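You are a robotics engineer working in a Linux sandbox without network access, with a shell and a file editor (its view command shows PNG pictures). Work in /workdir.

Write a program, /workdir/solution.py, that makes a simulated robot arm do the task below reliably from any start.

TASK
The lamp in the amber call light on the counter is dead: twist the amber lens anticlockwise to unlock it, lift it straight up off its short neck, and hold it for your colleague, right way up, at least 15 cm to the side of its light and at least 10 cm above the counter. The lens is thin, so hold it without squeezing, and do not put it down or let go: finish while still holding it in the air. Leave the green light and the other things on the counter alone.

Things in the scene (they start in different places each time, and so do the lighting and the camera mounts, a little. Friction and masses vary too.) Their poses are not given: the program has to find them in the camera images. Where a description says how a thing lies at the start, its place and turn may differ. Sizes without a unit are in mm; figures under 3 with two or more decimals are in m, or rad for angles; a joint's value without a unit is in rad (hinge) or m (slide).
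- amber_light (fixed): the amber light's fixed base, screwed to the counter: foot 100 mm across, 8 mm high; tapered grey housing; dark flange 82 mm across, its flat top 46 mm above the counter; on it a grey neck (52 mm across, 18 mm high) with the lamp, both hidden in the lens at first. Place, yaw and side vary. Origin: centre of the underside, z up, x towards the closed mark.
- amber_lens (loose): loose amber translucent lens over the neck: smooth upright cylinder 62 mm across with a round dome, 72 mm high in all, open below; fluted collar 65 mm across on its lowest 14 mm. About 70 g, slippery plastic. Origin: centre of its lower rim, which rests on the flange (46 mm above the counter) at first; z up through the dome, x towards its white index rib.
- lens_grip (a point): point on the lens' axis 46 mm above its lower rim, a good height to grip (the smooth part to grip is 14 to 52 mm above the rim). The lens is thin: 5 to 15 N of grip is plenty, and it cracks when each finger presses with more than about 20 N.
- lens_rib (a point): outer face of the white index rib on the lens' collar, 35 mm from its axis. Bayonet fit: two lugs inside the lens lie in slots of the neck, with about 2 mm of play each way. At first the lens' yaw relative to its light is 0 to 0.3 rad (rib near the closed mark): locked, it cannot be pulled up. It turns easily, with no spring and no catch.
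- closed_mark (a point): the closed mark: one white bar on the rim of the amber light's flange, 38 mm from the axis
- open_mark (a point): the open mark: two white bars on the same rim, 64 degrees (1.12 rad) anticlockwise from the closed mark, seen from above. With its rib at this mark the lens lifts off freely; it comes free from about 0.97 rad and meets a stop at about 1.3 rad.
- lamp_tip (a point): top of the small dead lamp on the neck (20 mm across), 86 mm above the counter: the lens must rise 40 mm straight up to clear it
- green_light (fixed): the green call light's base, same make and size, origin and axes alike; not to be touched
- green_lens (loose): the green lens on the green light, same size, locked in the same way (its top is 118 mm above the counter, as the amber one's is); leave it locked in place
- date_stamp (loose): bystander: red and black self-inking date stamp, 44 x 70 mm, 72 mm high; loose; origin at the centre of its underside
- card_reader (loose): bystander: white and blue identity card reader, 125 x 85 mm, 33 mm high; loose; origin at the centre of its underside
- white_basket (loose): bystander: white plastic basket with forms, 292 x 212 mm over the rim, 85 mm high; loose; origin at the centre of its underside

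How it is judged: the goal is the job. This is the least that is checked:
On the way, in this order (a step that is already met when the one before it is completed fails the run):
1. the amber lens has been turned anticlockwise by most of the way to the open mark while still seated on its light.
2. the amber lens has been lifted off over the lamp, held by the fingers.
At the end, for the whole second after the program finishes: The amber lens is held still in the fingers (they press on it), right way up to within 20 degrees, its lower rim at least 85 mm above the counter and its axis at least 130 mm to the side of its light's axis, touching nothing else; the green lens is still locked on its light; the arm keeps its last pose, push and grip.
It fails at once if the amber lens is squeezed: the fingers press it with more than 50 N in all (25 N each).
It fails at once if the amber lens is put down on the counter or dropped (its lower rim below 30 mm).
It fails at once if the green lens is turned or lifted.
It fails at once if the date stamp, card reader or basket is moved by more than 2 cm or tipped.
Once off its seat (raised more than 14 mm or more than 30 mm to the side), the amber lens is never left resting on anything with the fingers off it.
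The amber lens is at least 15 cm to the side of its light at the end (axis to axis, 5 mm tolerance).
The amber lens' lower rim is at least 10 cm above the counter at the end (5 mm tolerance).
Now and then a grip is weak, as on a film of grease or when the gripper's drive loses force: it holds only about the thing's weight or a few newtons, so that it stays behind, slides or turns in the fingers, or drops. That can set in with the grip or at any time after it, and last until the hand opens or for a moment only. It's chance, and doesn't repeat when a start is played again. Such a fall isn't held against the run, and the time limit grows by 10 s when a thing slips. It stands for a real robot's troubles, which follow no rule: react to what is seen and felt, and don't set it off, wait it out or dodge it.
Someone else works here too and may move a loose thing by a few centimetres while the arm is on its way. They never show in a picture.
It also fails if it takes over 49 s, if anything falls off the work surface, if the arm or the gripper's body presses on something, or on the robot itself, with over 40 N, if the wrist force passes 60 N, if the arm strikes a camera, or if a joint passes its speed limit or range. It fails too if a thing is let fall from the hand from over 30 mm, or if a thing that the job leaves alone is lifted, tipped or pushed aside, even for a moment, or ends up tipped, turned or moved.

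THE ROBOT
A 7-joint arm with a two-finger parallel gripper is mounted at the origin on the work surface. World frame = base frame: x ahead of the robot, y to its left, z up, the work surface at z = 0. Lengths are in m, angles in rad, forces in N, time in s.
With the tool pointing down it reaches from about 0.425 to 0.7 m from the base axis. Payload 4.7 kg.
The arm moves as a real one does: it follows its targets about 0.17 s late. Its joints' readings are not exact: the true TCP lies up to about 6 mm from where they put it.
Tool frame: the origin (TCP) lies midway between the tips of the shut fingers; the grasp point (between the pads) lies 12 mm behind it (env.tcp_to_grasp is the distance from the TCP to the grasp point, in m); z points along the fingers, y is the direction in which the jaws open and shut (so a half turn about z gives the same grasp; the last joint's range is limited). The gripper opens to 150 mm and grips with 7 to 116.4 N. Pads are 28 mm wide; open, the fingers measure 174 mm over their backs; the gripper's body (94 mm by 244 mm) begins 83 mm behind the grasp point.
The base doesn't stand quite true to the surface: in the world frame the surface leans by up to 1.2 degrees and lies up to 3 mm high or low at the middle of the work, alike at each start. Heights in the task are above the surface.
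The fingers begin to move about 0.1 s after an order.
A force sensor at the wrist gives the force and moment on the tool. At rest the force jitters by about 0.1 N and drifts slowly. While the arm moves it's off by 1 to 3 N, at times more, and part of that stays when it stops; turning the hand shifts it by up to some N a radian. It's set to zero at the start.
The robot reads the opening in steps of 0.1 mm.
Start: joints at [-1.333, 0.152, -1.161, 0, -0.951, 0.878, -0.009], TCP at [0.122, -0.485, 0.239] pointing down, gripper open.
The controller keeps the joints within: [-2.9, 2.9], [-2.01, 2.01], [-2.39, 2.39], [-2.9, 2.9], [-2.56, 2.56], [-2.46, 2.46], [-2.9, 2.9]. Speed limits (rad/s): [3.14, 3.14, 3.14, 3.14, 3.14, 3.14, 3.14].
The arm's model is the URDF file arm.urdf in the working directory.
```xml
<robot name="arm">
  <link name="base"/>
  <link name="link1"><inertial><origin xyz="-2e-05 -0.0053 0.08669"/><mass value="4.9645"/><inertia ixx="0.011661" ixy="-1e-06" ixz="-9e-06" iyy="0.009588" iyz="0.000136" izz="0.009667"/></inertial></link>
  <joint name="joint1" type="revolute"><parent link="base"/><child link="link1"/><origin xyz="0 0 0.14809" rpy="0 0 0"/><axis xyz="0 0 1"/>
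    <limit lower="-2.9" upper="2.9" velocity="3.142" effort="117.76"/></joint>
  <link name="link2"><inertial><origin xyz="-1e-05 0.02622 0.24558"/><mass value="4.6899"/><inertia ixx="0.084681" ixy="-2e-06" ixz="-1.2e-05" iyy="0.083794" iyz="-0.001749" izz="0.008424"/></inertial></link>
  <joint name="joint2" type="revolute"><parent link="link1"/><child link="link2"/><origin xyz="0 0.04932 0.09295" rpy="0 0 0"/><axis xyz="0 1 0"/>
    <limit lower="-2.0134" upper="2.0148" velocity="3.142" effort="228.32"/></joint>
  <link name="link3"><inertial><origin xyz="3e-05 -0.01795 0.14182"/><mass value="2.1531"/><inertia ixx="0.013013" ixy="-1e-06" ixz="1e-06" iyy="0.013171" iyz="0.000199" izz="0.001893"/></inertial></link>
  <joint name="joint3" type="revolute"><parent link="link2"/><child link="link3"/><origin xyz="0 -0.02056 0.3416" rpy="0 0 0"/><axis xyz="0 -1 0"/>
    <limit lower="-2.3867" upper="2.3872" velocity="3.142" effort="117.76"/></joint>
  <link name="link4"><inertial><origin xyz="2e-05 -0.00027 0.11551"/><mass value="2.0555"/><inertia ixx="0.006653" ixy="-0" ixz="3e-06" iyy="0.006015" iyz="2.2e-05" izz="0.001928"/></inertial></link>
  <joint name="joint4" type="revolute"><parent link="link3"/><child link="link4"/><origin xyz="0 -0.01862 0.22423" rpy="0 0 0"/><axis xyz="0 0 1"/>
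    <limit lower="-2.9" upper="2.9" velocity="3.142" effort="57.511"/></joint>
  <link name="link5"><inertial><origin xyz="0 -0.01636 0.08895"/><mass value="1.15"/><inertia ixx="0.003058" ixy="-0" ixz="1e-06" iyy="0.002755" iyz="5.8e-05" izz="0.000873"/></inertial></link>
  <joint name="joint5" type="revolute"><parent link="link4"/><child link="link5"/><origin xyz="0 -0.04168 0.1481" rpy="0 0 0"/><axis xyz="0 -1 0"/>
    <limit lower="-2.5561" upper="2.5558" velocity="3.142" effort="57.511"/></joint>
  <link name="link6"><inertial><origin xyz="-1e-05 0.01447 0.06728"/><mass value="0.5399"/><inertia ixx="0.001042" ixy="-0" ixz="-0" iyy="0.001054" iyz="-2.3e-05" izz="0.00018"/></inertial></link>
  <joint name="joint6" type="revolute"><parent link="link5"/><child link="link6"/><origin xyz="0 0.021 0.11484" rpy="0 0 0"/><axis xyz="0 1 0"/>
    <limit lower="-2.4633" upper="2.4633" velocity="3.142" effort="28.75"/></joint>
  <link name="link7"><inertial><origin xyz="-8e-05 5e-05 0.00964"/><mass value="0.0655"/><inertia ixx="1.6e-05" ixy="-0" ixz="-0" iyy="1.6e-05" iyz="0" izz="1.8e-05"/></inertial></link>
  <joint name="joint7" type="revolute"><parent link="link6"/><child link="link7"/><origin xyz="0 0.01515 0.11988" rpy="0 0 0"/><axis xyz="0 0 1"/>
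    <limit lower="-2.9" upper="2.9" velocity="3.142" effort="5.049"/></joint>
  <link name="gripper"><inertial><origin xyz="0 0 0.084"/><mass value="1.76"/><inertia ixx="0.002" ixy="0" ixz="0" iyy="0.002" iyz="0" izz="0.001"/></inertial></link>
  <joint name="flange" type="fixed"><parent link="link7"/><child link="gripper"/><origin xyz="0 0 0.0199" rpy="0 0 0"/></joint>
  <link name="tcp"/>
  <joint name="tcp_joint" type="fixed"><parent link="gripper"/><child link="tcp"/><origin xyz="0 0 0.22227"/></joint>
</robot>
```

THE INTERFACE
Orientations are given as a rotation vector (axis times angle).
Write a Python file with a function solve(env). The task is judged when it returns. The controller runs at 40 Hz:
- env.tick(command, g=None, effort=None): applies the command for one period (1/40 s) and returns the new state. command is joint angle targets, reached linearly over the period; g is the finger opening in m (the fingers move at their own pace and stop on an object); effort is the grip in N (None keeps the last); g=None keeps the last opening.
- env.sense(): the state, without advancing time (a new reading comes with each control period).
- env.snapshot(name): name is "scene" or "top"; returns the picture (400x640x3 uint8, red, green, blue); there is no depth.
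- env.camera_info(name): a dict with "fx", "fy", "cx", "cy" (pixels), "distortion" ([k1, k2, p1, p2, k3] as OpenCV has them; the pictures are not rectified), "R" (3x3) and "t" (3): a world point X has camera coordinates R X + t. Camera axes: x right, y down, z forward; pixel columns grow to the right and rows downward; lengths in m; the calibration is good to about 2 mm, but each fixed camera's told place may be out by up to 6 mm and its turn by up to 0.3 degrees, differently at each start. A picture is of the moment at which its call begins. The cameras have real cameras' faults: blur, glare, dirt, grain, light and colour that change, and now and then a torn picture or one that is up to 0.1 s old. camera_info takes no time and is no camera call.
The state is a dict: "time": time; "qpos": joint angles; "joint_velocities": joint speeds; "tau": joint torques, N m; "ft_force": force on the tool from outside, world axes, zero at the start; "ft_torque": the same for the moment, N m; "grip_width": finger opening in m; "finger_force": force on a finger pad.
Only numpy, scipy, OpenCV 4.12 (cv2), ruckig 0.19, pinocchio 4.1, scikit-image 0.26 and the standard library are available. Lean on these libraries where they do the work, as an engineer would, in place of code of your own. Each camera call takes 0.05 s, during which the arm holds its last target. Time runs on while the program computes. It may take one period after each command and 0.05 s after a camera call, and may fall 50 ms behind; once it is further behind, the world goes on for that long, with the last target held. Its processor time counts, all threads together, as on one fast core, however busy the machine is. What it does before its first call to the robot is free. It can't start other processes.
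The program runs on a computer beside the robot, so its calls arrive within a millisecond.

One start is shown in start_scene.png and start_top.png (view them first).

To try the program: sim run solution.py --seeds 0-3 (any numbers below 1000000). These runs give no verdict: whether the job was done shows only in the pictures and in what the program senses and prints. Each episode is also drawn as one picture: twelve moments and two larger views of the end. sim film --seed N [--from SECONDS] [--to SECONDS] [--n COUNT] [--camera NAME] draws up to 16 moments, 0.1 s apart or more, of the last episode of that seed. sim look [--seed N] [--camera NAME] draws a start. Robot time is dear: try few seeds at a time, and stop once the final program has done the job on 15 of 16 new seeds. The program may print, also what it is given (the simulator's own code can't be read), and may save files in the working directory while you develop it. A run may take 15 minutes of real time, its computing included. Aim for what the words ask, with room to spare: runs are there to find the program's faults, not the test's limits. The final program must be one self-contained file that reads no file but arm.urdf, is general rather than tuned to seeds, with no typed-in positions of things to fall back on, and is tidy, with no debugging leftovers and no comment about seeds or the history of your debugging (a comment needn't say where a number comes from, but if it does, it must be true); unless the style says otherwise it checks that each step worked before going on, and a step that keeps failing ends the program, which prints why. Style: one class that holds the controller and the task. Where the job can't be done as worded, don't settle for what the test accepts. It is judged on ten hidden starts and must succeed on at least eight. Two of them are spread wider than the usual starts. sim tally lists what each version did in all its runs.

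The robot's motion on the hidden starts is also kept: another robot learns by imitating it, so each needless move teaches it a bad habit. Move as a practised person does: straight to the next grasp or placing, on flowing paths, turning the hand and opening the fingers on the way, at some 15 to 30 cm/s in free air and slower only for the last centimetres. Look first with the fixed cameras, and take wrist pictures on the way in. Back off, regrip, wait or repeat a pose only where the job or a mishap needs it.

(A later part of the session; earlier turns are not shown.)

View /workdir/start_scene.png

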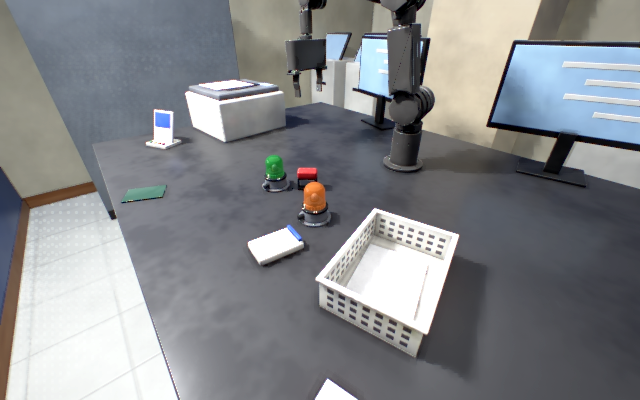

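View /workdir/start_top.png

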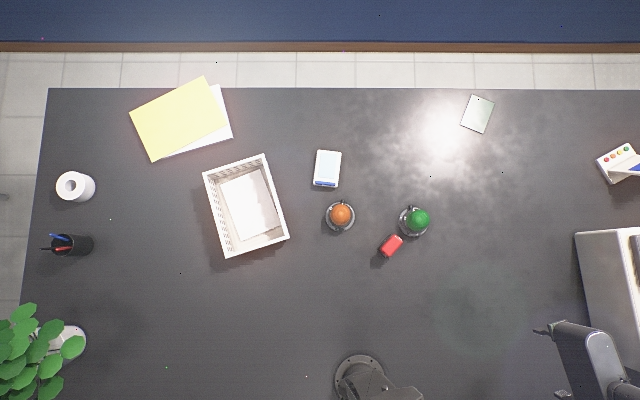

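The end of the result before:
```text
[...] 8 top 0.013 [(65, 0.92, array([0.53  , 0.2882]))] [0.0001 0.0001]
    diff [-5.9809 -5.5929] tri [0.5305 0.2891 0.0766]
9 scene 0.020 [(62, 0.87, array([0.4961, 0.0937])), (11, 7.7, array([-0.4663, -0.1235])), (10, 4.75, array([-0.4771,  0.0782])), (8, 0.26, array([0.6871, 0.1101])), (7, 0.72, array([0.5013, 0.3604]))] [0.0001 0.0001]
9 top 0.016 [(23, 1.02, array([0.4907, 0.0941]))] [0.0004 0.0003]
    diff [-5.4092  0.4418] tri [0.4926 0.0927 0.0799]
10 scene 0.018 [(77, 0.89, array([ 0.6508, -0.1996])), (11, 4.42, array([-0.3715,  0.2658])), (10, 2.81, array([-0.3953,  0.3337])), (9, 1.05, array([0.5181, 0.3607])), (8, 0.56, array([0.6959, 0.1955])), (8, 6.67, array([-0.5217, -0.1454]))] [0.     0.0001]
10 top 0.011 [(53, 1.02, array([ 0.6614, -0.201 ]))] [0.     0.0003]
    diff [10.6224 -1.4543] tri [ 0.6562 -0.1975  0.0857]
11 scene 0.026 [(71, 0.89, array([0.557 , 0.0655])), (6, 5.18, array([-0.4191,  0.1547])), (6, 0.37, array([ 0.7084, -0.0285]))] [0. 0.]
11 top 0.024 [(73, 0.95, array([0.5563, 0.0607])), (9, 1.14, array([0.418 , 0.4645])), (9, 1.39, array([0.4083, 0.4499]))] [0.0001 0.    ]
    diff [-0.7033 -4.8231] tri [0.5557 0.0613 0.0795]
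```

```bash
cd /workdir; sed '/^if __name__/,$d' vis.py > exp1.py; cat >> exp1.py <<'E'
import pinocchio as pin, pickle, os
DT=1/40
def smooth(s):
    s=np.clip(s,0,1); return s**3*(10-15*s+6*s*s)
def solve(env):
    model=pin.buildModelFromUrdf('arm.urdf'); data=model.createData(); fid=model.getFrameId('tcp')
    def fk(q):
        pin.framesForwardKinematics(model,data,q); return data.oMf[fid].copy()
    s=env.sense(); print(s['qpos']); Q=[s['qpos'].copy()]; log=[]; S=[s]
    def go(p,yaw,g=None,e=None,tag=''):
        R=pin.rpy.rpyToMatrix(np.pi,0,yaw); q=Q[0]
        for _ in range(3):
            T=fk(q); err=np.r_[p-T.translation,pin.log3(R@T.rotation.T)]
            J=pin.computeFrameJacobian(model,data,q,fid,pin.LOCAL_WORLD_ALIGNED)
            q=q+J.T@np.linalg.solve(J@J.T+1e-5*np.eye(6),err)
        Q[0]=q; s=env.tick(q,g,e); S[0]=s; T=fk(s['qpos'])
        log.append(dict(s,tag=tag,cmd=np.r_[p,yaw],qc=q,p=T.translation.copy(),R=T.rotation.copy()))
        return s
    A=0;b=0
    for n in ('top','scene'):
        c=env.camera_info(n); c['K']=np.array([[c['fx'],0,c['cx']],[0,c['fy'],c['cy']],[0,0,1]])
        B=blobs(c,env.snapshot(n),0.082)[0]; o,dd=ray(c,B[2]);P=np.eye(3)-np.outer(dd,dd);A=A+P;b=b+P@o
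    A[2,2]+=2;b[2]+=2*0.082
    X=np.linalg.solve(A,b);print(X)
    T=fk(Q[0]);p0=T.translation.copy();y0=np.arctan2(T.rotation[1,0],T.rotation[0,0]);print(p0,y0,T.rotation)
    y1=np.pi/2 if y0>0 else -np.pi/2
    r0,a0=np.hypot(*p0[:2]),np.arctan2(p0[1],p0[0]);r1,a1=np.hypot(*X[:2]),np.arctan2(X[1],X[0])
    zg=0.046+0.042-0.0115
    try:
        for t in np.arange(0,5.2,DT):
            u=smooth(t/3.5);r=r0+(r1-r0)*u;a=a0+(a1-a0)*u
            p=np.array([r*np.cos(a),r*np.sin(a),p0[2]+(0.17-p0[2])*u+(zg-0.17)*smooth((t-3)/1.5)])
            s=go(p,y0+(y1-y0)*u,0.1,8,'app')
        F0=np.mean([l['ft_force'] for l in log[-6:]],0)
        for t in np.arange(0,1.5,DT): s=go(p,y1,max(0.05,0.1-0.05*t),8,'close')
        yaw=y1
        def adm(s,k):
            j=np.array([-np.sin(yaw),np.cos(yaw),0]); f=(s['ft_force']-F0)@j
            return j*np.clip(k*np.sign(f)*max(abs(f)-0.7,0),-.02,.02)*DT
        for t in np.arange(0,1.5,DT):
            p=p+adm(s,0.001); s=go(p,yaw,0.05,10,'centre')
        for t in np.arange(0,3,DT):
            yaw+=0.5*DT;p=p+adm(s,0.001); s=go(p,yaw,0.05,10,'turn')
        for t in np.arange(0,.5,DT):
            p=p+adm(s,0.001); s=go(p,yaw,0.05,10,'wait')
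        for t in np.arange(0,.4,DT):
            yaw-=0.4*DT;p=p+adm(s,0.001); s=go(p,yaw,0.05,10,'back')
        for t in np.arange(0,2,DT):
            p=p+adm(s,0.001); p[2]=zg+0.08*smooth(t/1.5); s=go(p,yaw,0.05,10,'lift')
    finally:
        pickle.dump(log,open('data/log.pkl','wb'))
E
cat > show.py <<'E'
import pickle,numpy as np,sys
L=pickle.load(open(sys.argv[1],'rb')); t0,t1,st=float(sys.argv[2]),float(sys.argv[3]),int(sys.argv[4])
for l in [l for l in L if t0<=l['time']<=t1][::st]:
    R=l['R'];yaw=np.arctan2(R[1,0],R[0,0]);F=R.T@l['ft_force'];M=R.T@l['ft_torque']
    print('%5.2f %-7s cmd %6.1f %6.1f %5.1f %6.3f | err %5.1f %5.1f %5.1f %6.3f tilt %6.3f %6.3f | F %5.1f %5.1f %5.1f M %6.3f %6.3f %6.3f | w %5.1f f %4.1f t7 %6.3f'%(l['time'],l['tag'],*l['cmd'][:3]*1e3,l['cmd'][3],*(l['p']-l['cmd'][:3])*1e3,(yaw-l['cmd'][3]+np.pi)%(2*np.pi)-np.pi,R[0,2],R[1,2],F[0],-F[1],-F[2],M[0],-M[1],-M[2],l['grip_width']*1e3,l['finger_force'],l['tau'][6]))
E
sim run exp1.py --seeds 2-2; python3 show.py data/log.pkl 0 5 8; python3 show.py data/log.pkl 5 20 3; ls pics
```

```text
seed 2: ran (15.5 s)
  peaks (forces smoothed over 0.04 s; joint_speed as a share of its limit): {'wrist_N': 22.16, 'joint_speed': 0.32}
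  printed:
    [-1.32783187  0.15898969 -1.17162145  0.00441958 -0.95639265  0.87380053
     -0.00925863]
    [0.6197943  0.19629498 0.08251251]
    [ 0.12556167 -0.47926654  0.22950397] 1.824154841018979 [[-2.50610615e-01  9.68087854e-01 -4.75977475e-04]
     [ 9.67898201e-01  2.50571193e-01  1.96761278e-02]
     [ 1.91674866e-02  4.47034875e-03 -9.99806293e-01]]
seed 2 drawn, picture: /workdir/pics/film_13_2.png
1 run
 0.12 app     cmd  125.6 -479.3 229.5  1.824 | err   0.0   0.0   0.1  0.000 tilt -0.000  0.020 | F   0.8  -0.0   0.4 M -0.021 -0.064 -0.007 | w 150.0 f  0.0 t7  0.022
 0.33 app     cmd  127.0 -479.2 229.4  1.824 | err   0.5   1.9  -3.7  0.003 tilt  0.001  0.015 | F   0.3  -0.7   1.6 M -0.065 -0.035 -0.003 | w 131.3 f  0.0 t7  0.178
 0.53 app     cmd  135.8 -478.5 228.8  1.821 | err  -6.5   0.5  -1.1  0.003 tilt  0.000  0.005 | F  -0.6   0.2   3.2 M -0.013  0.018 -0.007 | w 101.2 f  0.0 t7  0.151
 0.72 app     cmd  156.9 -476.2 227.2  1.814 | err -18.2   0.5   0.4  0.003 tilt -0.001  0.004 | F  -0.3   0.4   3.0 M -0.006 -0.034 -0.006 | w 100.0 f  0.0 t7  0.171
 0.93 app     cmd  193.0 -470.1 224.6  1.803 | err -34.3  -4.6   0.7 -0.002 tilt -0.001  0.002 | F  -0.6   2.4   3.6 M  0.159  0.025  0.003 | w 100.0 f  0.0 t7  0.191
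 1.12 app     cmd  244.1 -456.7 220.9  1.787 | err -45.1 -12.0   1.6  0.002 tilt -0.000 -0.001 | F  -0.8   0.7   3.5 M  0.054  0.020  0.012 | w 100.0 f  0.0 t7  0.217
 1.32 app     cmd  307.9 -431.5 216.2  1.767 | err -54.9 -22.3   2.4  0.005 tilt  0.000 -0.001 | F  -2.0   0.9   1.8 M  0.010  0.029 -0.013 | w 100.0 f  0.0 t7  0.130
 1.52 app     cmd  379.4 -390.6 210.6  1.744 | err -60.6 -35.8   3.0  0.006 tilt  0.000 -0.001 | F  -0.9  -1.0   0.7 M -0.011  0.063  0.001 | w 100.0 f  0.0 t7  0.214
 1.73 app     cmd  451.7 -331.8 204.5  1.718 | err -60.5 -50.9   3.3  0.005 tilt  0.001 -0.001 | F  -2.6  -0.4   1.6 M -0.045  0.076  0.000 | w 100.0 f  0.0 t7  0.152
 1.93 app     cmd  516.8 -256.4 198.2  1.691 | err -54.0 -64.8   3.5  0.006 tilt  0.001 -0.001 | F  -1.6   2.0   3.4 M -0.081  0.048 -0.004 | w 100.0 f  0.0 t7  0.213
 2.12 app     cmd  568.5 -169.5 191.9  1.664 | err -42.4 -74.3   3.3  0.006 tilt  0.001 -0.001 | F  -0.1  -0.5   2.3 M -0.113  0.035  0.011 | w 100.0 f  0.0 t7  0.179
 2.33 app     cmd  603.3  -78.9 186.0  1.639 | err -28.3 -77.3   2.9  0.005 tilt  0.001 -0.001 | F   0.0  -1.6   1.7 M -0.138 -0.009 -0.016 | w 100.0 f  0.0 t7  0.205
 2.52 app     cmd  621.9    6.7 180.9  1.617 | err -14.8 -72.6   2.2  0.005 tilt  0.001 -0.000 | F  -1.3  -0.7   3.8 M -0.136 -0.039  0.002 | w 100.0 f  0.0 t7  0.171
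 2.73 app     cmd  627.9   79.8 176.6  1.599 | err  -4.8 -57.3   1.4  0.010 tilt  0.000 -0.000 | F   1.4  -2.3   1.1 M -0.130 -0.059 -0.005 | w 100.0 f  0.0 t7  0.177
 2.92 app     cmd  626.7  135.4 173.4  1.585 | err   0.2 -42.4   0.5  0.009 tilt -0.000 -0.000 | F   1.3  -0.1   2.4 M -0.089 -0.057 -0.006 | w 100.0 f  0.0 t7  0.177
 3.12 app     cmd  623.3  171.8 171.4  1.577 | err   1.5 -26.9  -0.4  0.006 tilt -0.000 -0.000 | F   0.4  -0.5   2.7 M -0.080 -0.131  0.003 | w 100.0 f  0.0 t7  0.221
 3.33 app     cmd  620.7  190.5 168.5  1.572 | err   0.7 -13.3   0.9  0.003 tilt -0.001 -0.001 | F  -0.3  -0.7   3.1 M -0.039 -0.111 -0.016 | w 100.0 f  0.0 t7  0.180
 3.52 app     cmd  619.8  196.1 158.6  1.571 | err  -0.1  -4.4   8.1  0.001 tilt -0.001 -0.001 | F   0.1  -0.6   2.7 M -0.037 -0.067 -0.005 | w 100.0 f  0.0 t7  0.187
 3.73 app     cmd  619.8  196.3 140.3  1.571 | err   2.6  -0.2  18.5 -0.001 tilt  0.007  0.002 | F  -0.8   0.3   4.4 M -0.023 -0.051  0.001 | w 100.0 f  0.0 t7  0.167
 3.92 app     cmd  619.8  196.3 117.4  1.571 | err   0.9  -0.4  18.9 -0.001 tilt  0.002  0.000 | F   0.4  -0.8   3.9 M -0.072 -0.046  0.003 | w 100.0 f  0.0 t7  0.206
 4.12 app     cmd  619.8  196.3  96.1  1.571 | err   0.3  -0.3  16.6 -0.001 tilt  0.000 -0.000 | F  -0.7   0.4   3.0 M -0.066 -0.031  0.007 | w 100.0 f  0.0 t7  0.111
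 4.33 app     cmd  619.8  196.3  81.9  1.571 | err  -0.0  -0.3  10.9 -0.000 tilt -0.000 -0.001 | F  -0.5  -1.2   2.4 M -0.076 -0.035 -0.017 | w 100.0 f  0.0 t7  0.078
 4.53 app     cmd  619.8  196.3  76.8  1.571 | err  -0.0  -0.2   4.0 -0.000 tilt -0.000 -0.001 | F  -0.2   0.2   3.0 M -0.061 -0.036 -0.010 | w 100.0 f  0.0 t7  0.009
 4.72 app     cmd  619.8  196.3  76.5  1.571 | err   0.1  -0.2   0.6 -0.000 tilt  0.000 -0.000 | F  -0.5  -0.7   3.1 M -0.064 -0.035 -0.005 | w 100.0 f  0.0 t7  0.009
 4.92 app     cmd  619.8  196.3  76.5  1.571 | err   0.2  -0.1   0.2 -0.000 tilt  0.001 -0.000 | F  -0.5  -0.5   3.1 M -0.055 -0.019  0.012 | w 100.0 f  0.0 t7 -0.057
 5.00 app     cmd  619.8  196.3  76.5  1.571 | err   0.2  -0.1   0.2 -0.000 tilt  0.000 -0.000 | F  -0.2  -0.6   2.8 M -0.059 -0.032  0.014 | w 100.0 f  0.0 t7 -0.116
 5.08 app     cmd  619.8  196.3  76.5  1.571 | err   0.1  -0.2   0.1 -0.000 tilt  0.000 -0.000 | F  -0.2  -0.6   3.0 M -0.055 -0.041 -0.015 | w 100.0 f  0.0 t7 -0.112
 5.15 app     cmd  619.8  196.3  76.5  1.571 | err   0.1  -0.2   0.1 -0.000 tilt  0.000 -0.000 | F  -0.5  -0.5   2.9 M -0.059 -0.026 -0.015 | w 100.0 f  0.0 t7 -0.129
 5.22 app     cmd  619.8  196.3  76.5  1.571 | err   0.1  -0.2   0.1 -0.000 tilt  0.000 -0.000 | F  -0.3  -0.4   2.9 M -0.060 -0.046 -0.003 | w 100.0 f  0.0 t7 -0.161
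 5.30 app     cmd  619.8  196.3  76.5  1.571 | err   0.1  -0.2   0.0 -0.000 tilt  0.000 -0.000 | F  -0.2  -0.6   2.9 M -0.060 -0.037  0.004 | w 100.0 f  0.0 t7 -0.172
 5.38 close   cmd  619.8  196.3  76.5  1.571 | err   0.1  -0.2   0.0 -0.000 tilt  0.000 -0.000 | F  -0.1  -0.7   3.0 M -0.080 -0.022  0.002 | w 100.0 f  0.0 t7 -0.158
 5.45 close   cmd  619.8  196.3  76.5  1.571 | err   0.1  -0.2   0.0 -0.000 tilt  0.000 -0.000 | F  -0.5  -0.9   3.0 M -0.061 -0.038  0.004 | w  99.5 f  0.0 t7 -0.175
 5.53 close   cmd  619.8  196.3  76.5  1.571 | err   0.1  -0.2   0.0 -0.000 tilt  0.000 -0.000 | F  -0.4  -0.4   3.0 M -0.045 -0.030  0.014 | w  96.6 f  0.0 t7 -0.248
 5.60 close   cmd  619.8  196.3  76.5  1.571 | err   0.1  -0.2   0.0 -0.000 tilt  0.000 -0.000 | F  -0.2  -0.6   3.0 M -0.081 -0.037 -0.001 | w  93.0 f  0.0 t7 -0.190
 5.67 close   cmd  619.8  196.3  76.5  1.571 | err   0.1  -0.2   0.0 -0.000 tilt  0.000 -0.000 | F  -0.4  -0.4   3.1 M -0.067 -0.014 -0.008 | w  89.2 f  0.0 t7 -0.162
 5.75 close   cmd  619.8  196.3  76.5  1.571 | err   0.1  -0.2   0.0  0.000 tilt  0.000 -0.000 | F  -0.6  -0.6   3.1 M -0.062 -0.032  0.000 | w  85.6 f  0.0 t7 -0.095
 5.83 close   cmd  619.8  196.3  76.5  1.571 | err   0.1  -0.2   0.0 -0.000 tilt  0.000 -0.000 | F  -0.4  -0.7   3.2 M -0.066 -0.041  0.006 | w  81.8 f  0.0 t7 -0.203
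 5.90 close   cmd  619.8  196.3  76.5  1.571 | err   0.1  -0.2   0.0  0.000 tilt  0.000 -0.000 | F  -0.2  -0.5   3.1 M -0.059 -0.032  0.005 | w  78.0 f  0.0 t7 -0.170
 5.97 close   cmd  619.8  196.3  76.5  1.571 | err   0.1  -0.2   0.0 -0.000 tilt  0.000 -0.000 | F  -0.4  -0.6   3.1 M -0.074 -0.026 -0.015 | w  74.3 f  0.0 t7 -0.218
 6.05 close   cmd  619.8  196.3  76.5  1.571 | err   0.1  -0.2   0.0  0.000 tilt  0.000 -0.000 | F  -0.3  -0.3   3.2 M -0.060 -0.035 -0.013 | w  70.6 f  0.0 t7 -0.182
 6.12 close   cmd  619.8  196.3  76.5  1.571 | err   0.1  -0.2   0.0  0.000 tilt  0.000 -0.000 | F  -0.4  -0.8   3.1 M -0.061 -0.023 -0.016 | w  66.8 f  0.0 t7 -0.180
 6.20 close   cmd  619.8  196.3  76.5  1.571 | err   0.0  -0.2   0.0 -0.000 tilt  0.000 -0.000 | F  -0.2  -0.6   3.0 M -0.040 -0.040  0.013 | w  63.0 f  0.0 t7 -0.179
 6.28 close   cmd  619.8  196.3  76.5  1.571 | err   0.1  -0.2   0.0 -0.000 tilt  0.000 -0.000 | F  -0.3  -0.7   3.0 M -0.087 -0.063  0.013 | w  62.2 f  7.9 t7 -0.199
 6.35 close   cmd  619.8  196.3  76.5  1.571 | err   0.1  -0.2   0.0  0.000 tilt  0.000 -0.000 | F  -0.2  -0.6   3.1 M -0.093 -0.052  0.018 | w  62.2 f  7.9 t7 -0.202
 6.42 close   cmd  619.8  196.3  76.5  1.571 | err   0.1  -0.2  -0.0 -0.000 tilt  0.000 -0.000 | F  -0.6  -0.7   3.0 M -0.087 -0.036  0.005 | w  62.2 f  7.9 t7 -0.174
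 6.50 close   cmd  619.8  196.3  76.5  1.571 | err   0.1  -0.2   0.0  0.000 tilt  0.000 -0.000 | F  -0.6  -0.6   2.7 M -0.089 -0.065 -0.010 | w  62.2 f  7.9 t7 -0.197
 6.58 close   cmd  619.8  196.3  76.5  1.571 | err   0.1  -0.2   0.0 -0.000 tilt  0.000 -0.000 | F  -0.7  -0.8   2.8 M -0.081 -0.033 -0.015 | w  62.2 f  7.9 t7 -0.194
 6.65 close   cmd  619.8  196.3  76.5  1.571 | err   0.1  -0.2   0.0 -0.000 tilt  0.000 -0.000 | F  -0.6  -0.7   2.9 M -0.093 -0.024 -0.001 | w  62.2 f  7.9 t7 -0.175
 6.72 close   cmd  619.8  196.3  76.5  1.571 | err   0.1  -0.2   0.0  0.000 tilt  0.000 -0.000 | F  -0.3  -0.5   3.0 M -0.088 -0.022 -0.011 | w  62.2 f  7.9 t7 -0.164
 6.80 close   cmd  619.8  196.3  76.5  1.571 | err   0.1  -0.2   0.0 -0.000 tilt  0.000 -0.000 | F  -0.5  -0.8   2.9 M -0.079 -0.037 -0.006 | w  62.2 f  7.9 t7 -0.215
 6.88 centre  cmd  619.8  196.3  76.5  1.571 | err   0.1  -0.2   0.0 -0.000 tilt  0.000 -0.000 | F  -0.6  -0.6   3.1 M -0.067 -0.048 -0.001 | w  62.0 f  9.9 t7 -0.157
 6.95 centre  cmd  619.8  196.3  76.5  1.571 | err   0.1  -0.2  -0.0 -0.000 tilt  0.000 -0.000 | F  -0.5  -0.7   2.8 M -0.046 -0.064 -0.013 | w  62.0 f  9.9 t7 -0.139
 7.03 centre  cmd  619.8  196.3  76.5  1.571 | err   0.1  -0.2   0.0 -0.000 tilt  0.000 -0.000 | F  -0.2  -0.7   2.9 M -0.107 -0.038 -0.005 | w  62.0 f  9.9 t7 -0.223
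 7.10 centre  cmd  619.8  196.3  76.5  1.571 | err   0.1  -0.2   0.0 -0.000 tilt  0.000 -0.000 | F  -0.4  -0.5   3.0 M -0.073 -0.026  0.003 | w  62.0 f  9.9 t7 -0.199
 7.17 centre  cmd  619.8  196.3  76.5  1.571 | err   0.1  -0.2   0.0 -0.000 tilt  0.000 -0.000 | F  -0.2  -0.8   3.0 M -0.078 -0.035  0.012 | w  62.0 f  9.9 t7 -0.209
 7.25 centre  cmd  619.8  196.3  76.5  1.571 | err   0.1  -0.2   0.0 -0.000 tilt  0.000 -0.000 | F  -0.4  -0.5   2.7 M -0.075 -0.053  0.000 | w  62.0 f  9.9 t7 -0.233
 7.33 centre  cmd  619.8  196.3  76.5  1.571 | err   0.1  -0.2   0.0 -0.000 tilt  0.000 -0.000 | F  -0.4  -0.7   3.1 M -0.076 -0.023 -0.000 | w  62.0 f  9.9 t7 -0.215
 7.40 centre  cmd  619.8  196.3  76.5  1.571 | err   0.1  -0.2  -0.0 -0.000 tilt  0.000 -0.000 | F  -0.6  -0.5   3.2 M -0.085 -0.041 -0.010 | w  62.0 f  9.9 t7 -0.167
 7.47 centre  cmd  619.8  196.3  76.5  1.571 | err   0.1  -0.2  -0.0 -0.000 tilt  0.000 -0.000 | F  -0.5  -0.4   3.1 M -0.069 -0.029 -0.006 | w  62.0 f  9.9 t7 -0.144
 7.55 centre  cmd  619.8  196.3  76.5  1.571 | err   0.1  -0.2  -0.0  0.000 tilt  0.000 -0.000 | F  -0.4  -0.7   3.1 M -0.070 -0.022 -0.018 | w  62.0 f  9.9 t7 -0.152
 7.62 centre  cmd  619.8  196.3  76.5  1.571 | err   0.1  -0.2  -0.0 -0.000 tilt  0.000 -0.000 | F  -0.2  -0.5   2.8 M -0.078 -0.034 -0.005 | w  62.0 f  9.9 t7 -0.153
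 7.70 centre  cmd  619.8  196.3  76.5  1.571 | err   0.1  -0.2  -0.0 -0.000 tilt  0.000 -0.000 | F  -0.1  -0.7   3.0 M -0.075 -0.031 -0.006 | w  62.0 f  9.9 t7 -0.237
 7.78 centre  cmd  619.8  196.3  76.5  1.571 | err   0.1  -0.2   0.0 -0.000 tilt  0.000 -0.000 | F  -0.3  -0.9   3.0 M -0.081 -0.020 -0.011 | w  62.0 f  9.9 t7 -0.261
 7.85 centre  cmd  619.8  196.3  76.5  1.571 | err   0.1  -0.2   0.0 -0.000 tilt  0.000 -0.000 | F  -0.3  -0.6   3.0 M -0.078 -0.028 -0.016 | w  62.0 f  9.9 t7 -0.140
 7.92 centre  cmd  619.8  196.3  76.5  1.571 | err   0.1  -0.2   0.0 -0.000 tilt  0.000 -0.000 | F  -0.3  -0.6   2.9 M -0.088 -0.037 -0.003 | w  62.0 f  9.9 t7 -0.180
 8.00 centre  cmd  619.8  196.3  76.5  1.571 | err   0.1  -0.2   0.0 -0.000 tilt  0.000 -0.000 | F  -0.5  -0.8   3.0 M -0.090 -0.036 -0.015 | w  62.0 f  9.9 t7 -0.163
 8.07 centre  cmd  619.8  196.3  76.5  1.571 | err   0.1  -0.2  -0.0 -0.000 tilt  0.000 -0.000 | F  -0.4  -0.5   3.3 M -0.070 -0.045 -0.003 | w  62.0 f  9.9 t7 -0.193
 8.15 centre  cmd  619.8  196.3  76.5  1.571 | err   0.1  -0.2   0.0 -0.000 tilt  0.000 -0.000 | F  -0.3  -1.0   3.0 M -0.092 -0.036  0.018 | w  62.0 f  9.9 t7 -0.180
 8.22 centre  cmd  619.8  196.3  76.5  1.571 | err   0.1  -0.2   0.0 -0.000 tilt  0.000 -0.000 | F  -0.5  -0.5   3.0 M -0.072 -0.035 -0.004 | w  62.0 f  9.9 t7 -0.195
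 8.30 centre  cmd  619.8  196.3  76.5  1.571 | err   0.1  -0.2  -0.0 -0.000 tilt  0.000 -0.000 | F  -0.3  -0.6   3.2 M -0.091 -0.034 -0.024 | w  62.0 f  9.9 t7 -0.185
 8.38 turn    cmd  619.8  196.3  76.5  1.608 | err   0.1  -0.2   0.0 -0.037 tilt  0.000 -0.000 | F  -0.3  -0.4   2.9 M -0.074 -0.032 -0.024 | w  62.0 f  9.9 t7 -0.208
 8.45 turn    cmd  619.8  196.3  76.5  1.646 | err   0.1  -0.2   0.0 -0.061 tilt  0.000 -0.000 | F  -1.0  -1.2   2.7 M -0.076 -0.016 -0.015 | w  62.0 f  9.9 t7 -0.163
 8.53 turn    cmd  619.8  196.3  76.5  1.683 | err   0.1  -0.2   0.0 -0.072 tilt  0.000 -0.000 | F  -0.7  -1.0   2.9 M -0.061 -0.007 -0.005 | w  62.0 f  9.9 t7 -0.118
 8.60 turn    cmd  619.8  196.3  76.5  1.721 | err   0.1  -0.2   0.0 -0.077 tilt  0.000 -0.000 | F  -0.6  -0.7   2.6 M -0.020 -0.008 -0.031 | w  62.0 f  9.9 t7 -0.186
 8.68 turn    cmd  619.8  196.3  76.5  1.758 | err  -0.1  -0.2   0.0 -0.078 tilt -0.000 -0.001 | F   0.0  -0.4   3.7 M  0.020  0.004 -0.020 | w  62.0 f  9.9 t7 -0.186
 8.75 turn    cmd  619.8  196.3  76.5  1.796 | err  -0.4  -0.3   0.0 -0.079 tilt -0.001 -0.001 | F  -0.2  -0.5   2.8 M  0.016 -0.064 -0.018 | w  62.0 f  9.9 t7 -0.203
 8.82 turn    cmd  619.8  196.3  76.5  1.833 | err  -0.8  -0.4   0.1 -0.080 tilt -0.002 -0.001 | F  -0.7   0.2   3.7 M  0.006 -0.037 -0.009 | w  62.0 f  9.9 t7 -0.193
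 8.90 turn    cmd  619.8  196.3  76.5  1.871 | err  -1.1  -0.5   0.1 -0.080 tilt -0.003 -0.001 | F  -0.0  -0.2   3.9 M  0.030 -0.009 -0.005 | w  62.0 f  9.9 t7 -0.253
 8.97 turn    cmd  619.8  196.3  76.5  1.908 | err  -1.4  -0.6   0.1 -0.080 tilt -0.004 -0.002 | F  -0.7   0.1   4.2 M  0.020  0.002  0.001 | w  62.0 f  9.9 t7 -0.220
 9.05 turn    cmd  619.7  196.3  76.5  1.946 | err  -1.6  -0.7   0.1 -0.080 tilt -0.005 -0.002 | F  -0.8   0.3   4.4 M  0.014  0.012 -0.024 | w  62.0 f  9.9 t7 -0.177
 9.12 turn    cmd  619.7  196.3  76.5  1.983 | err  -1.8  -0.8   0.1 -0.080 tilt -0.005 -0.002 | F  -1.2   0.0   4.1 M  0.024  0.017 -0.021 | w  62.0 f  9.9 t7 -0.199
 9.20 turn    cmd  619.7  196.3  76.5  2.021 | err  -2.0  -0.9   0.1 -0.080 tilt -0.006 -0.002 | F  -0.3  -0.3   3.4 M  0.038  0.039 -0.024 | w  62.0 f  9.9 t7 -0.229
 9.28 turn    cmd  619.7  196.3  76.5  2.058 | err  -2.3  -1.0   0.2 -0.080 tilt -0.007 -0.003 | F  -0.8  -0.1   3.9 M  0.027  0.018 -0.021 | w  62.0 f  9.9 t7 -0.222
 9.35 turn    cmd  619.7  196.3  76.5  2.096 | err  -2.7  -1.1   0.2 -0.080 tilt -0.008 -0.003 | F  -0.4  -0.5   5.2 M  0.018  0.031 -0.021 | w  62.0 f  9.9 t7 -0.216
 9.43 turn    cmd  619.7  196.3  76.5  2.133 | err  -3.0  -1.2   0.2 -0.080 tilt -0.008 -0.003 | F  -0.2   0.0   5.2 M  0.030  0.047 -0.021 | w  62.0 f  9.9 t7 -0.197
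 9.50 turn    cmd  619.7  196.3  76.5  2.171 | err  -3.1  -1.4   0.2 -0.080 tilt -0.009 -0.003 | F  -0.4   1.6   5.1 M  0.290 -0.074 -0.060 | w  62.0 f  9.9 t7 -0.238
 9.57 turn    cmd  619.6  196.2  76.5  2.208 | err  -3.2  -1.3   0.2 -0.080 tilt -0.009 -0.003 | F  -0.1   2.2   5.9 M  0.459 -0.184 -0.077 | w  62.0 f  9.9 t7 -0.243
 9.65 turn    cmd  619.5  196.1  76.5  2.246 | err  -3.3  -1.3   0.2 -0.080 tilt -0.010 -0.003 | F   0.2   2.8   7.3 M  0.677 -0.302 -0.076 | w  62.0 f  9.9 t7 -0.272
 9.72 turn    cmd  619.4  196.0  76.5  2.283 | err  -3.3  -1.1   0.2 -0.081 tilt -0.010 -0.004 | F   1.0   3.8   8.2 M  0.887 -0.442 -0.074 | w  62.0 f 10.0 t7 -0.304
 9.80 turn    cmd  619.2  195.8  76.5  2.321 | err  -3.4  -1.0   0.1 -0.081 tilt -0.011 -0.004 | F   1.7   4.6  10.3 M  0.967 -0.553 -0.081 | w  62.0 f 10.0 t7 -0.285
 9.88 turn    cmd  619.0  195.6  76.5  2.358 | err  -3.5  -0.7   0.1 -0.080 tilt -0.011 -0.004 | F   3.2   5.2  12.4 M  1.110 -0.641 -0.110 | w  62.0 f 10.0 t7 -0.286
 9.95 turn    cmd  618.7  195.3  76.5  2.396 | err  -3.5  -0.5   0.0 -0.080 tilt -0.012 -0.004 | F   3.6   6.1  15.1 M  1.243 -0.820 -0.137 | w  62.0 f 10.0 t7 -0.352
10.03 turn    cmd  618.5  195.0  76.5  2.433 | err  -3.6  -0.4  -0.2 -0.080 tilt -0.012 -0.004 | F   4.7   6.2  17.5 M  1.476 -0.823 -0.136 | w  62.2 f 10.0 t7 -0.346
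10.10 turn    cmd  618.2  194.7  76.5  2.471 | err  -3.7  -0.3  -0.4 -0.081 tilt -0.013 -0.005 | F   3.5   7.3  18.9 M  1.684 -0.836 -0.188 | w  62.2 f 10.0 t7 -0.403
10.18 turn    cmd  617.9  194.4  76.5  2.508 | err  -3.6  -0.2  -0.6 -0.081 tilt -0.014 -0.005 | F   4.1   6.8  20.6 M  1.680 -0.855 -0.214 | w  62.0 f 10.0 t7 -0.446
10.25 turn    cmd  617.7  194.0  76.5  2.546 | err  -3.5  -0.1  -0.8 -0.081 tilt -0.014 -0.005 | F   3.2   6.5  20.0 M  1.329 -0.849 -0.178 | w  62.0 f 10.0 t7 -0.385
10.32 turn    cmd  617.5  193.7  76.5  2.583 | err  -3.5  -0.1  -0.8 -0.080 tilt -0.014 -0.005 | F   2.6   5.0  19.1 M  1.228 -0.720 -0.160 | w  62.0 f  9.9 t7 -0.396
10.40 turn    cmd  617.4  193.5  76.5  2.621 | err  -3.6   0.0  -0.8 -0.080 tilt -0.014 -0.005 | F   3.5   4.5  18.8 M  1.047 -0.665 -0.190 | w  62.0 f 10.0 t7 -0.354
10.47 turn    cmd  617.2  193.3  76.5  2.658 | err  -3.7   0.1  -0.8 -0.080 tilt -0.014 -0.005 | F   3.4   4.2  18.6 M  0.966 -0.676 -0.168 | w  62.0 f 10.0 t7 -0.398
10.55 turn    cmd  617.1  193.1  76.5  2.696 | err  -3.8   0.1  -0.8 -0.080 tilt -0.014 -0.005 | F   3.5   3.7  19.1 M  1.003 -0.779 -0.168 | w  62.0 f 10.0 t7 -0.441
10.62 turn    cmd  617.1  192.9  76.5  2.733 | err  -3.9   0.0  -0.9 -0.080 tilt -0.014 -0.005 | F   3.7   3.8  19.0 M  1.024 -0.826 -0.169 | w  62.0 f 10.0 t7 -0.406
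10.70 turn    cmd  617.0  192.7  76.5  2.771 | err  -3.9  -0.1  -0.9 -0.080 tilt -0.014 -0.005 | F   4.5   2.3  19.3 M  0.853 -1.053 -0.202 | w  61.9 f 10.0 t7 -0.410
10.78 turn    cmd  617.0  192.7  76.5  2.808 | err  -4.4   0.1  -0.9 -0.080 tilt -0.015 -0.005 | F   5.7   4.3  19.0 M  1.006 -1.205 -0.299 | w  61.9 f  9.9 t7 -0.530
10.85 turn    cmd  616.9  192.4  76.5  2.846 | err  -4.6   0.2  -1.3 -0.081 tilt -0.016 -0.005 | F   5.3   5.0  17.1 M  0.949 -1.138 -0.375 | w  61.8 f  9.9 t7 -0.594
10.93 turn    cmd  616.8  192.2  76.5  2.883 | err  -4.4  -0.0  -1.9 -0.082 tilt -0.015 -0.005 | F   4.5   3.3  15.2 M  0.545 -1.039 -0.459 | w  61.7 f 10.0 t7 -0.696
11.00 turn    cmd  616.8  192.1  76.5  2.921 | err  -3.9  -0.3  -2.2 -0.084 tilt -0.015 -0.005 | F   4.1   2.4  13.4 M  0.294 -0.883 -0.572 | w  61.7 f 10.0 t7 -0.876
11.07 turn    cmd  616.8  192.0  76.5  2.958 | err  -3.4  -0.6  -2.5 -0.085 tilt -0.014 -0.004 | F   3.1   1.7  13.1 M  0.208 -0.607 -0.610 | w  62.0 f 10.0 t7 -0.905
11.15 turn    cmd  616.8  192.0  76.5  2.996 | err  -2.5  -1.1  -2.6 -0.087 tilt -0.012 -0.003 | F   2.4  -0.3  10.9 M -0.222 -0.513 -0.633 | w  62.4 f 10.0 t7 -0.965
11.22 turn    cmd  616.8  192.0  76.5  3.033 | err  -1.5  -1.5  -2.7 -0.088 tilt -0.010 -0.002 | F   0.2  -0.4  10.0 M -0.349 -0.222 -0.606 | w  62.6 f 10.0 t7 -0.944
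11.30 turn    cmd  616.8  192.1  76.5  3.071 | err  -0.5  -1.8  -2.7 -0.089 tilt -0.007 -0.001 | F   0.6  -0.8   9.8 M -0.357 -0.074 -0.641 | w  62.9 f 10.0 t7 -0.931
11.38 wait    cmd  616.8  192.1  76.5  3.071 | err   0.7  -2.1  -2.8 -0.053 tilt -0.005 -0.001 | F   0.2   0.1   9.1 M -0.372 -0.084 -0.593 | w  63.0 f 10.0 t7 -0.900
11.45 wait    cmd  616.8  192.1  76.5  3.071 | err   1.4  -2.2  -2.8 -0.029 tilt -0.003 -0.000 | F   0.1  -0.8   9.2 M -0.395 -0.096 -0.584 | w  63.2 f 10.0 t7 -0.873
11.53 wait    cmd  616.8  192.1  76.5  3.071 | err   1.6  -2.2  -2.8 -0.018 tilt -0.002  0.000 | F  -0.2  -0.8   8.6 M -0.333 -0.081 -0.623 | w  63.2 f 10.0 t7 -0.916
11.60 wait    cmd  616.8  192.1  76.5  3.071 | err   1.6  -2.3  -2.9 -0.013 tilt -0.002  0.000 | F  -0.0  -0.8   8.4 M -0.297 -0.077 -0.569 | w  63.2 f 10.0 t7 -0.862
11.68 wait    cmd  616.8  192.1  76.5  3.071 | err   1.7  -2.3  -2.9 -0.011 tilt -0.002  0.000 | F   0.2  -0.5   8.4 M -0.260 -0.040 -0.608 | w  63.2 f 10.0 t7 -0.895
11.75 wait    cmd  616.8  192.2  76.5  3.071 | err   1.7  -2.3  -2.9 -0.011 tilt -0.002  0.000 | F  -0.4  -0.7   8.5 M -0.259 -0.045 -0.581 | w  63.2 f 10.0 t7 -0.888
11.82 back    cmd  616.8  192.2  76.5  3.061 | err   1.7  -2.4  -2.9 -0.001 tilt -0.002  0.000 | F  -0.1  -0.7   8.5 M -0.314 -0.048 -0.614 | w  63.2 f 10.0 t7 -0.905
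11.90 back    cmd  616.8  192.2  76.5  3.031 | err   1.7  -2.4  -2.9  0.029 tilt -0.002  0.000 | F  -0.1  -0.7   8.7 M -0.296 -0.069 -0.564 | w  63.2 f 10.0 t7 -0.324
11.97 back    cmd  616.8  192.2  76.5  3.001 | err   1.7  -2.4  -2.9  0.047 tilt -0.002  0.000 | F  -0.6  -0.7   8.9 M -0.245 -0.027 -0.212 | w  63.2 f 10.0 t7  0.036
12.05 back    cmd  616.8  192.2  76.5  2.971 | err   1.7  -2.4  -2.9  0.056 tilt -0.002  0.000 | F  -0.3  -0.0   8.7 M -0.217 -0.058  0.008 | w  63.2 f 10.0 t7  0.162
12.12 back    cmd  616.8  192.2  76.5  2.941 | err   1.7  -2.4  -2.9  0.072 tilt -0.002 -0.000 | F  -0.2  -0.0   8.3 M -0.185 -0.049  0.271 | w  63.2 f 10.0 t7  0.506
12.20 back    cmd  616.8  192.2  76.5  2.911 | err   1.7  -2.4  -2.9  0.072 tilt -0.002  0.000 | F  -0.3   0.3   9.0 M -0.190 -0.071  0.029 | w  63.2 f 10.0 t7  0.247
12.28 lift    cmd  616.8  192.2  76.5  2.911 | err   1.7  -2.4  -2.9  0.044 tilt -0.002  0.000 | F  -0.3   0.6   9.0 M -0.206 -0.073  0.015 | w  63.2 f 10.0 t7  0.195
12.35 lift    cmd  616.8  192.2  76.9  2.911 | err   1.7  -2.4  -3.2  0.025 tilt -0.002  0.000 | F  -0.3   0.0   9.1 M -0.227 -0.081  0.031 | w  63.2 f 10.0 t7  0.244
12.43 lift    cmd  616.8  192.2  78.0  2.911 | err   1.7  -2.4  -4.4  0.016 tilt -0.002  0.000 | F   0.1  -0.4   8.9 M -0.219 -0.088  0.035 | w  63.2 f 10.0 t7  0.229
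12.50 lift    cmd  616.8  192.2  80.2  2.911 | err   1.7  -2.4  -6.5  0.012 tilt -0.002  0.000 | F  -0.1   0.4   8.8 M -0.205 -0.096  0.034 | w  63.2 f 10.0 t7  0.254
12.57 lift    cmd  616.8  192.2  83.4  2.911 | err   1.7  -2.4  -9.8  0.011 tilt -0.002  0.000 | F  -0.2  -0.1   8.8 M -0.234 -0.095  0.030 | w  63.2 f 10.0 t7  0.172
12.65 lift    cmd  616.8  192.2  87.8  2.911 | err   1.7  -2.4 -14.1  0.010 tilt -0.002  0.000 | F  -0.4  -0.2   5.7 M -0.210 -0.009  0.016 | w  63.2 f 10.0 t7  0.226
12.72 lift    cmd  616.8  192.2  93.3  2.911 | err  -0.6  -3.2 -19.3  0.008 tilt -0.008 -0.002 | F  -1.9   0.5   1.9 M -0.011  0.065 -0.005 | w  63.2 f 10.0 t7  0.176
12.80 lift    cmd  616.8  192.3  99.6  2.911 | err  -1.2  -3.7 -21.7  0.004 tilt -0.009 -0.002 | F  -2.1  -1.4   0.5 M -0.127  0.404  0.004 | w  63.2 f 10.0 t7  0.179
12.88 lift    cmd  616.8  192.3 106.6  2.911 | err  -0.9  -4.3 -20.2  0.001 tilt -0.008 -0.002 | F   0.3  -1.3   3.0 M -0.019  0.045  0.002 | w  63.2 f 10.0 t7  0.208
12.95 lift    cmd  616.8  192.3 114.0  2.911 | err  -0.1  -4.1 -18.8 -0.001 tilt -0.005 -0.001 | F  -1.2   0.7   2.7 M -0.026  0.086 -0.011 | w  63.2 f 10.0 t7  0.166
13.03 lift    cmd  616.8  192.3 121.5  2.911 | err   0.3  -3.2 -17.8 -0.002 tilt -0.003 -0.000 | F  -0.1  -0.1   3.0 M -0.017  0.059  0.003 | w  63.2 f 10.0 t7  0.161
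13.10 lift    cmd  616.8  192.3 128.8  2.911 | err   0.4  -2.2 -16.8 -0.001 tilt -0.002  0.000 | F  -1.0  -0.8   2.4 M -0.021  0.037 -0.017 | w  63.2 f 10.0 t7  0.177
13.18 lift    cmd  616.8  192.3 135.6  2.911 | err   0.4  -1.3 -15.5 -0.001 tilt -0.001  0.000 | F  -0.6   0.1   2.2 M -0.036  0.037  0.005 | w  63.2 f 10.0 t7  0.163
13.25 lift    cmd  616.8  192.3 141.6  2.911 | err   0.3  -0.7 -14.0 -0.000 tilt -0.000  0.001 | F  -0.2  -1.3   3.0 M -0.027  0.040  0.000 | w  63.2 f 10.0 t7  0.130
13.32 lift    cmd  616.9  192.4 146.8  2.911 | err   0.2  -0.2 -12.2  0.000 tilt  0.000  0.001 | F  -0.6  -0.8   2.2 M -0.015  0.032 -0.006 | w  63.2 f 10.0 t7  0.210
13.40 lift    cmd  616.9  192.4 150.8  2.911 | err   0.2   0.1 -10.1  0.000 tilt  0.000  0.001 | F  -0.8   0.1   2.5 M -0.035  0.061  0.010 | w  63.2 f 10.0 t7  0.193
13.47 lift    cmd  616.9  192.4 153.7  2.911 | err   0.1   0.2  -7.8  0.001 tilt  0.000  0.001 | F  -1.0  -0.2   2.5 M -0.040  0.041  0.009 | w  63.2 f 10.0 t7  0.210
13.55 lift    cmd  616.9  192.4 155.4  2.911 | err   0.1   0.3  -5.5  0.001 tilt  0.000  0.001 | F  -0.2  -0.2   2.3 M -0.031  0.042 -0.001 | w  63.2 f 10.0 t7  0.151
13.62 lift    cmd  616.9  192.4 156.3  2.911 | err   0.0   0.3  -3.4  0.000 tilt  0.000  0.001 | F  -0.7   0.4   2.9 M -0.013  0.048 -0.007 | w  63.2 f 10.0 t7  0.180
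13.70 lift    cmd  616.9  192.4 156.5  2.911 | err  -0.0   0.3  -1.8  0.000 tilt  0.000  0.001 | F  -0.6   0.3   2.3 M -0.019  0.027 -0.000 | w  63.2 f 10.0 t7  0.166
13.78 lift    cmd  616.9  192.4 156.5  2.911 | err  -0.1   0.3  -0.8  0.000 tilt -0.000  0.001 | F  -0.9  -0.3   2.5 M -0.034  0.035 -0.017 | w  63.2 f 10.0 t7  0.153
13.85 lift    cmd  616.9  192.4 156.5  2.911 | err  -0.2   0.3  -0.4  0.000 tilt -0.000  0.000 | F  -0.6   0.3   2.2 M -0.034  0.058  0.018 | w  63.2 f 10.0 t7  0.199
13.93 lift    cmd  616.9  192.4 156.5  2.911 | err  -0.2   0.3  -0.3  0.000 tilt -0.001  0.000 | F  -0.9  -0.3   2.1 M -0.028  0.041  0.007 | w  63.2 f 10.0 t7  0.246
14.00 lift    cmd  616.9  192.4 156.5  2.911 | err  -0.2   0.3  -0.2  0.000 tilt -0.001  0.000 | F  -0.7   0.2   2.0 M -0.037  0.046  0.000 | w  63.2 f 10.0 t7  0.176
14.07 lift    cmd  616.9  192.4 156.5  2.911 | err  -0.2   0.3  -0.2  0.000 tilt -0.000  0.000 | F  -0.8   0.0   2.2 M -0.027  0.034 -0.009 | w  63.2 f 10.0 t7  0.150
14.15 lift    cmd  616.9  192.4 156.5  2.911 | err  -0.2   0.3  -0.1  0.000 tilt -0.000  0.000 | F  -0.7  -0.1   2.0 M -0.043  0.043 -0.003 | w  63.2 f 10.0 t7  0.188
film_13_2.png
m_scene.png
m_top.png
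z.png
z2.png
```

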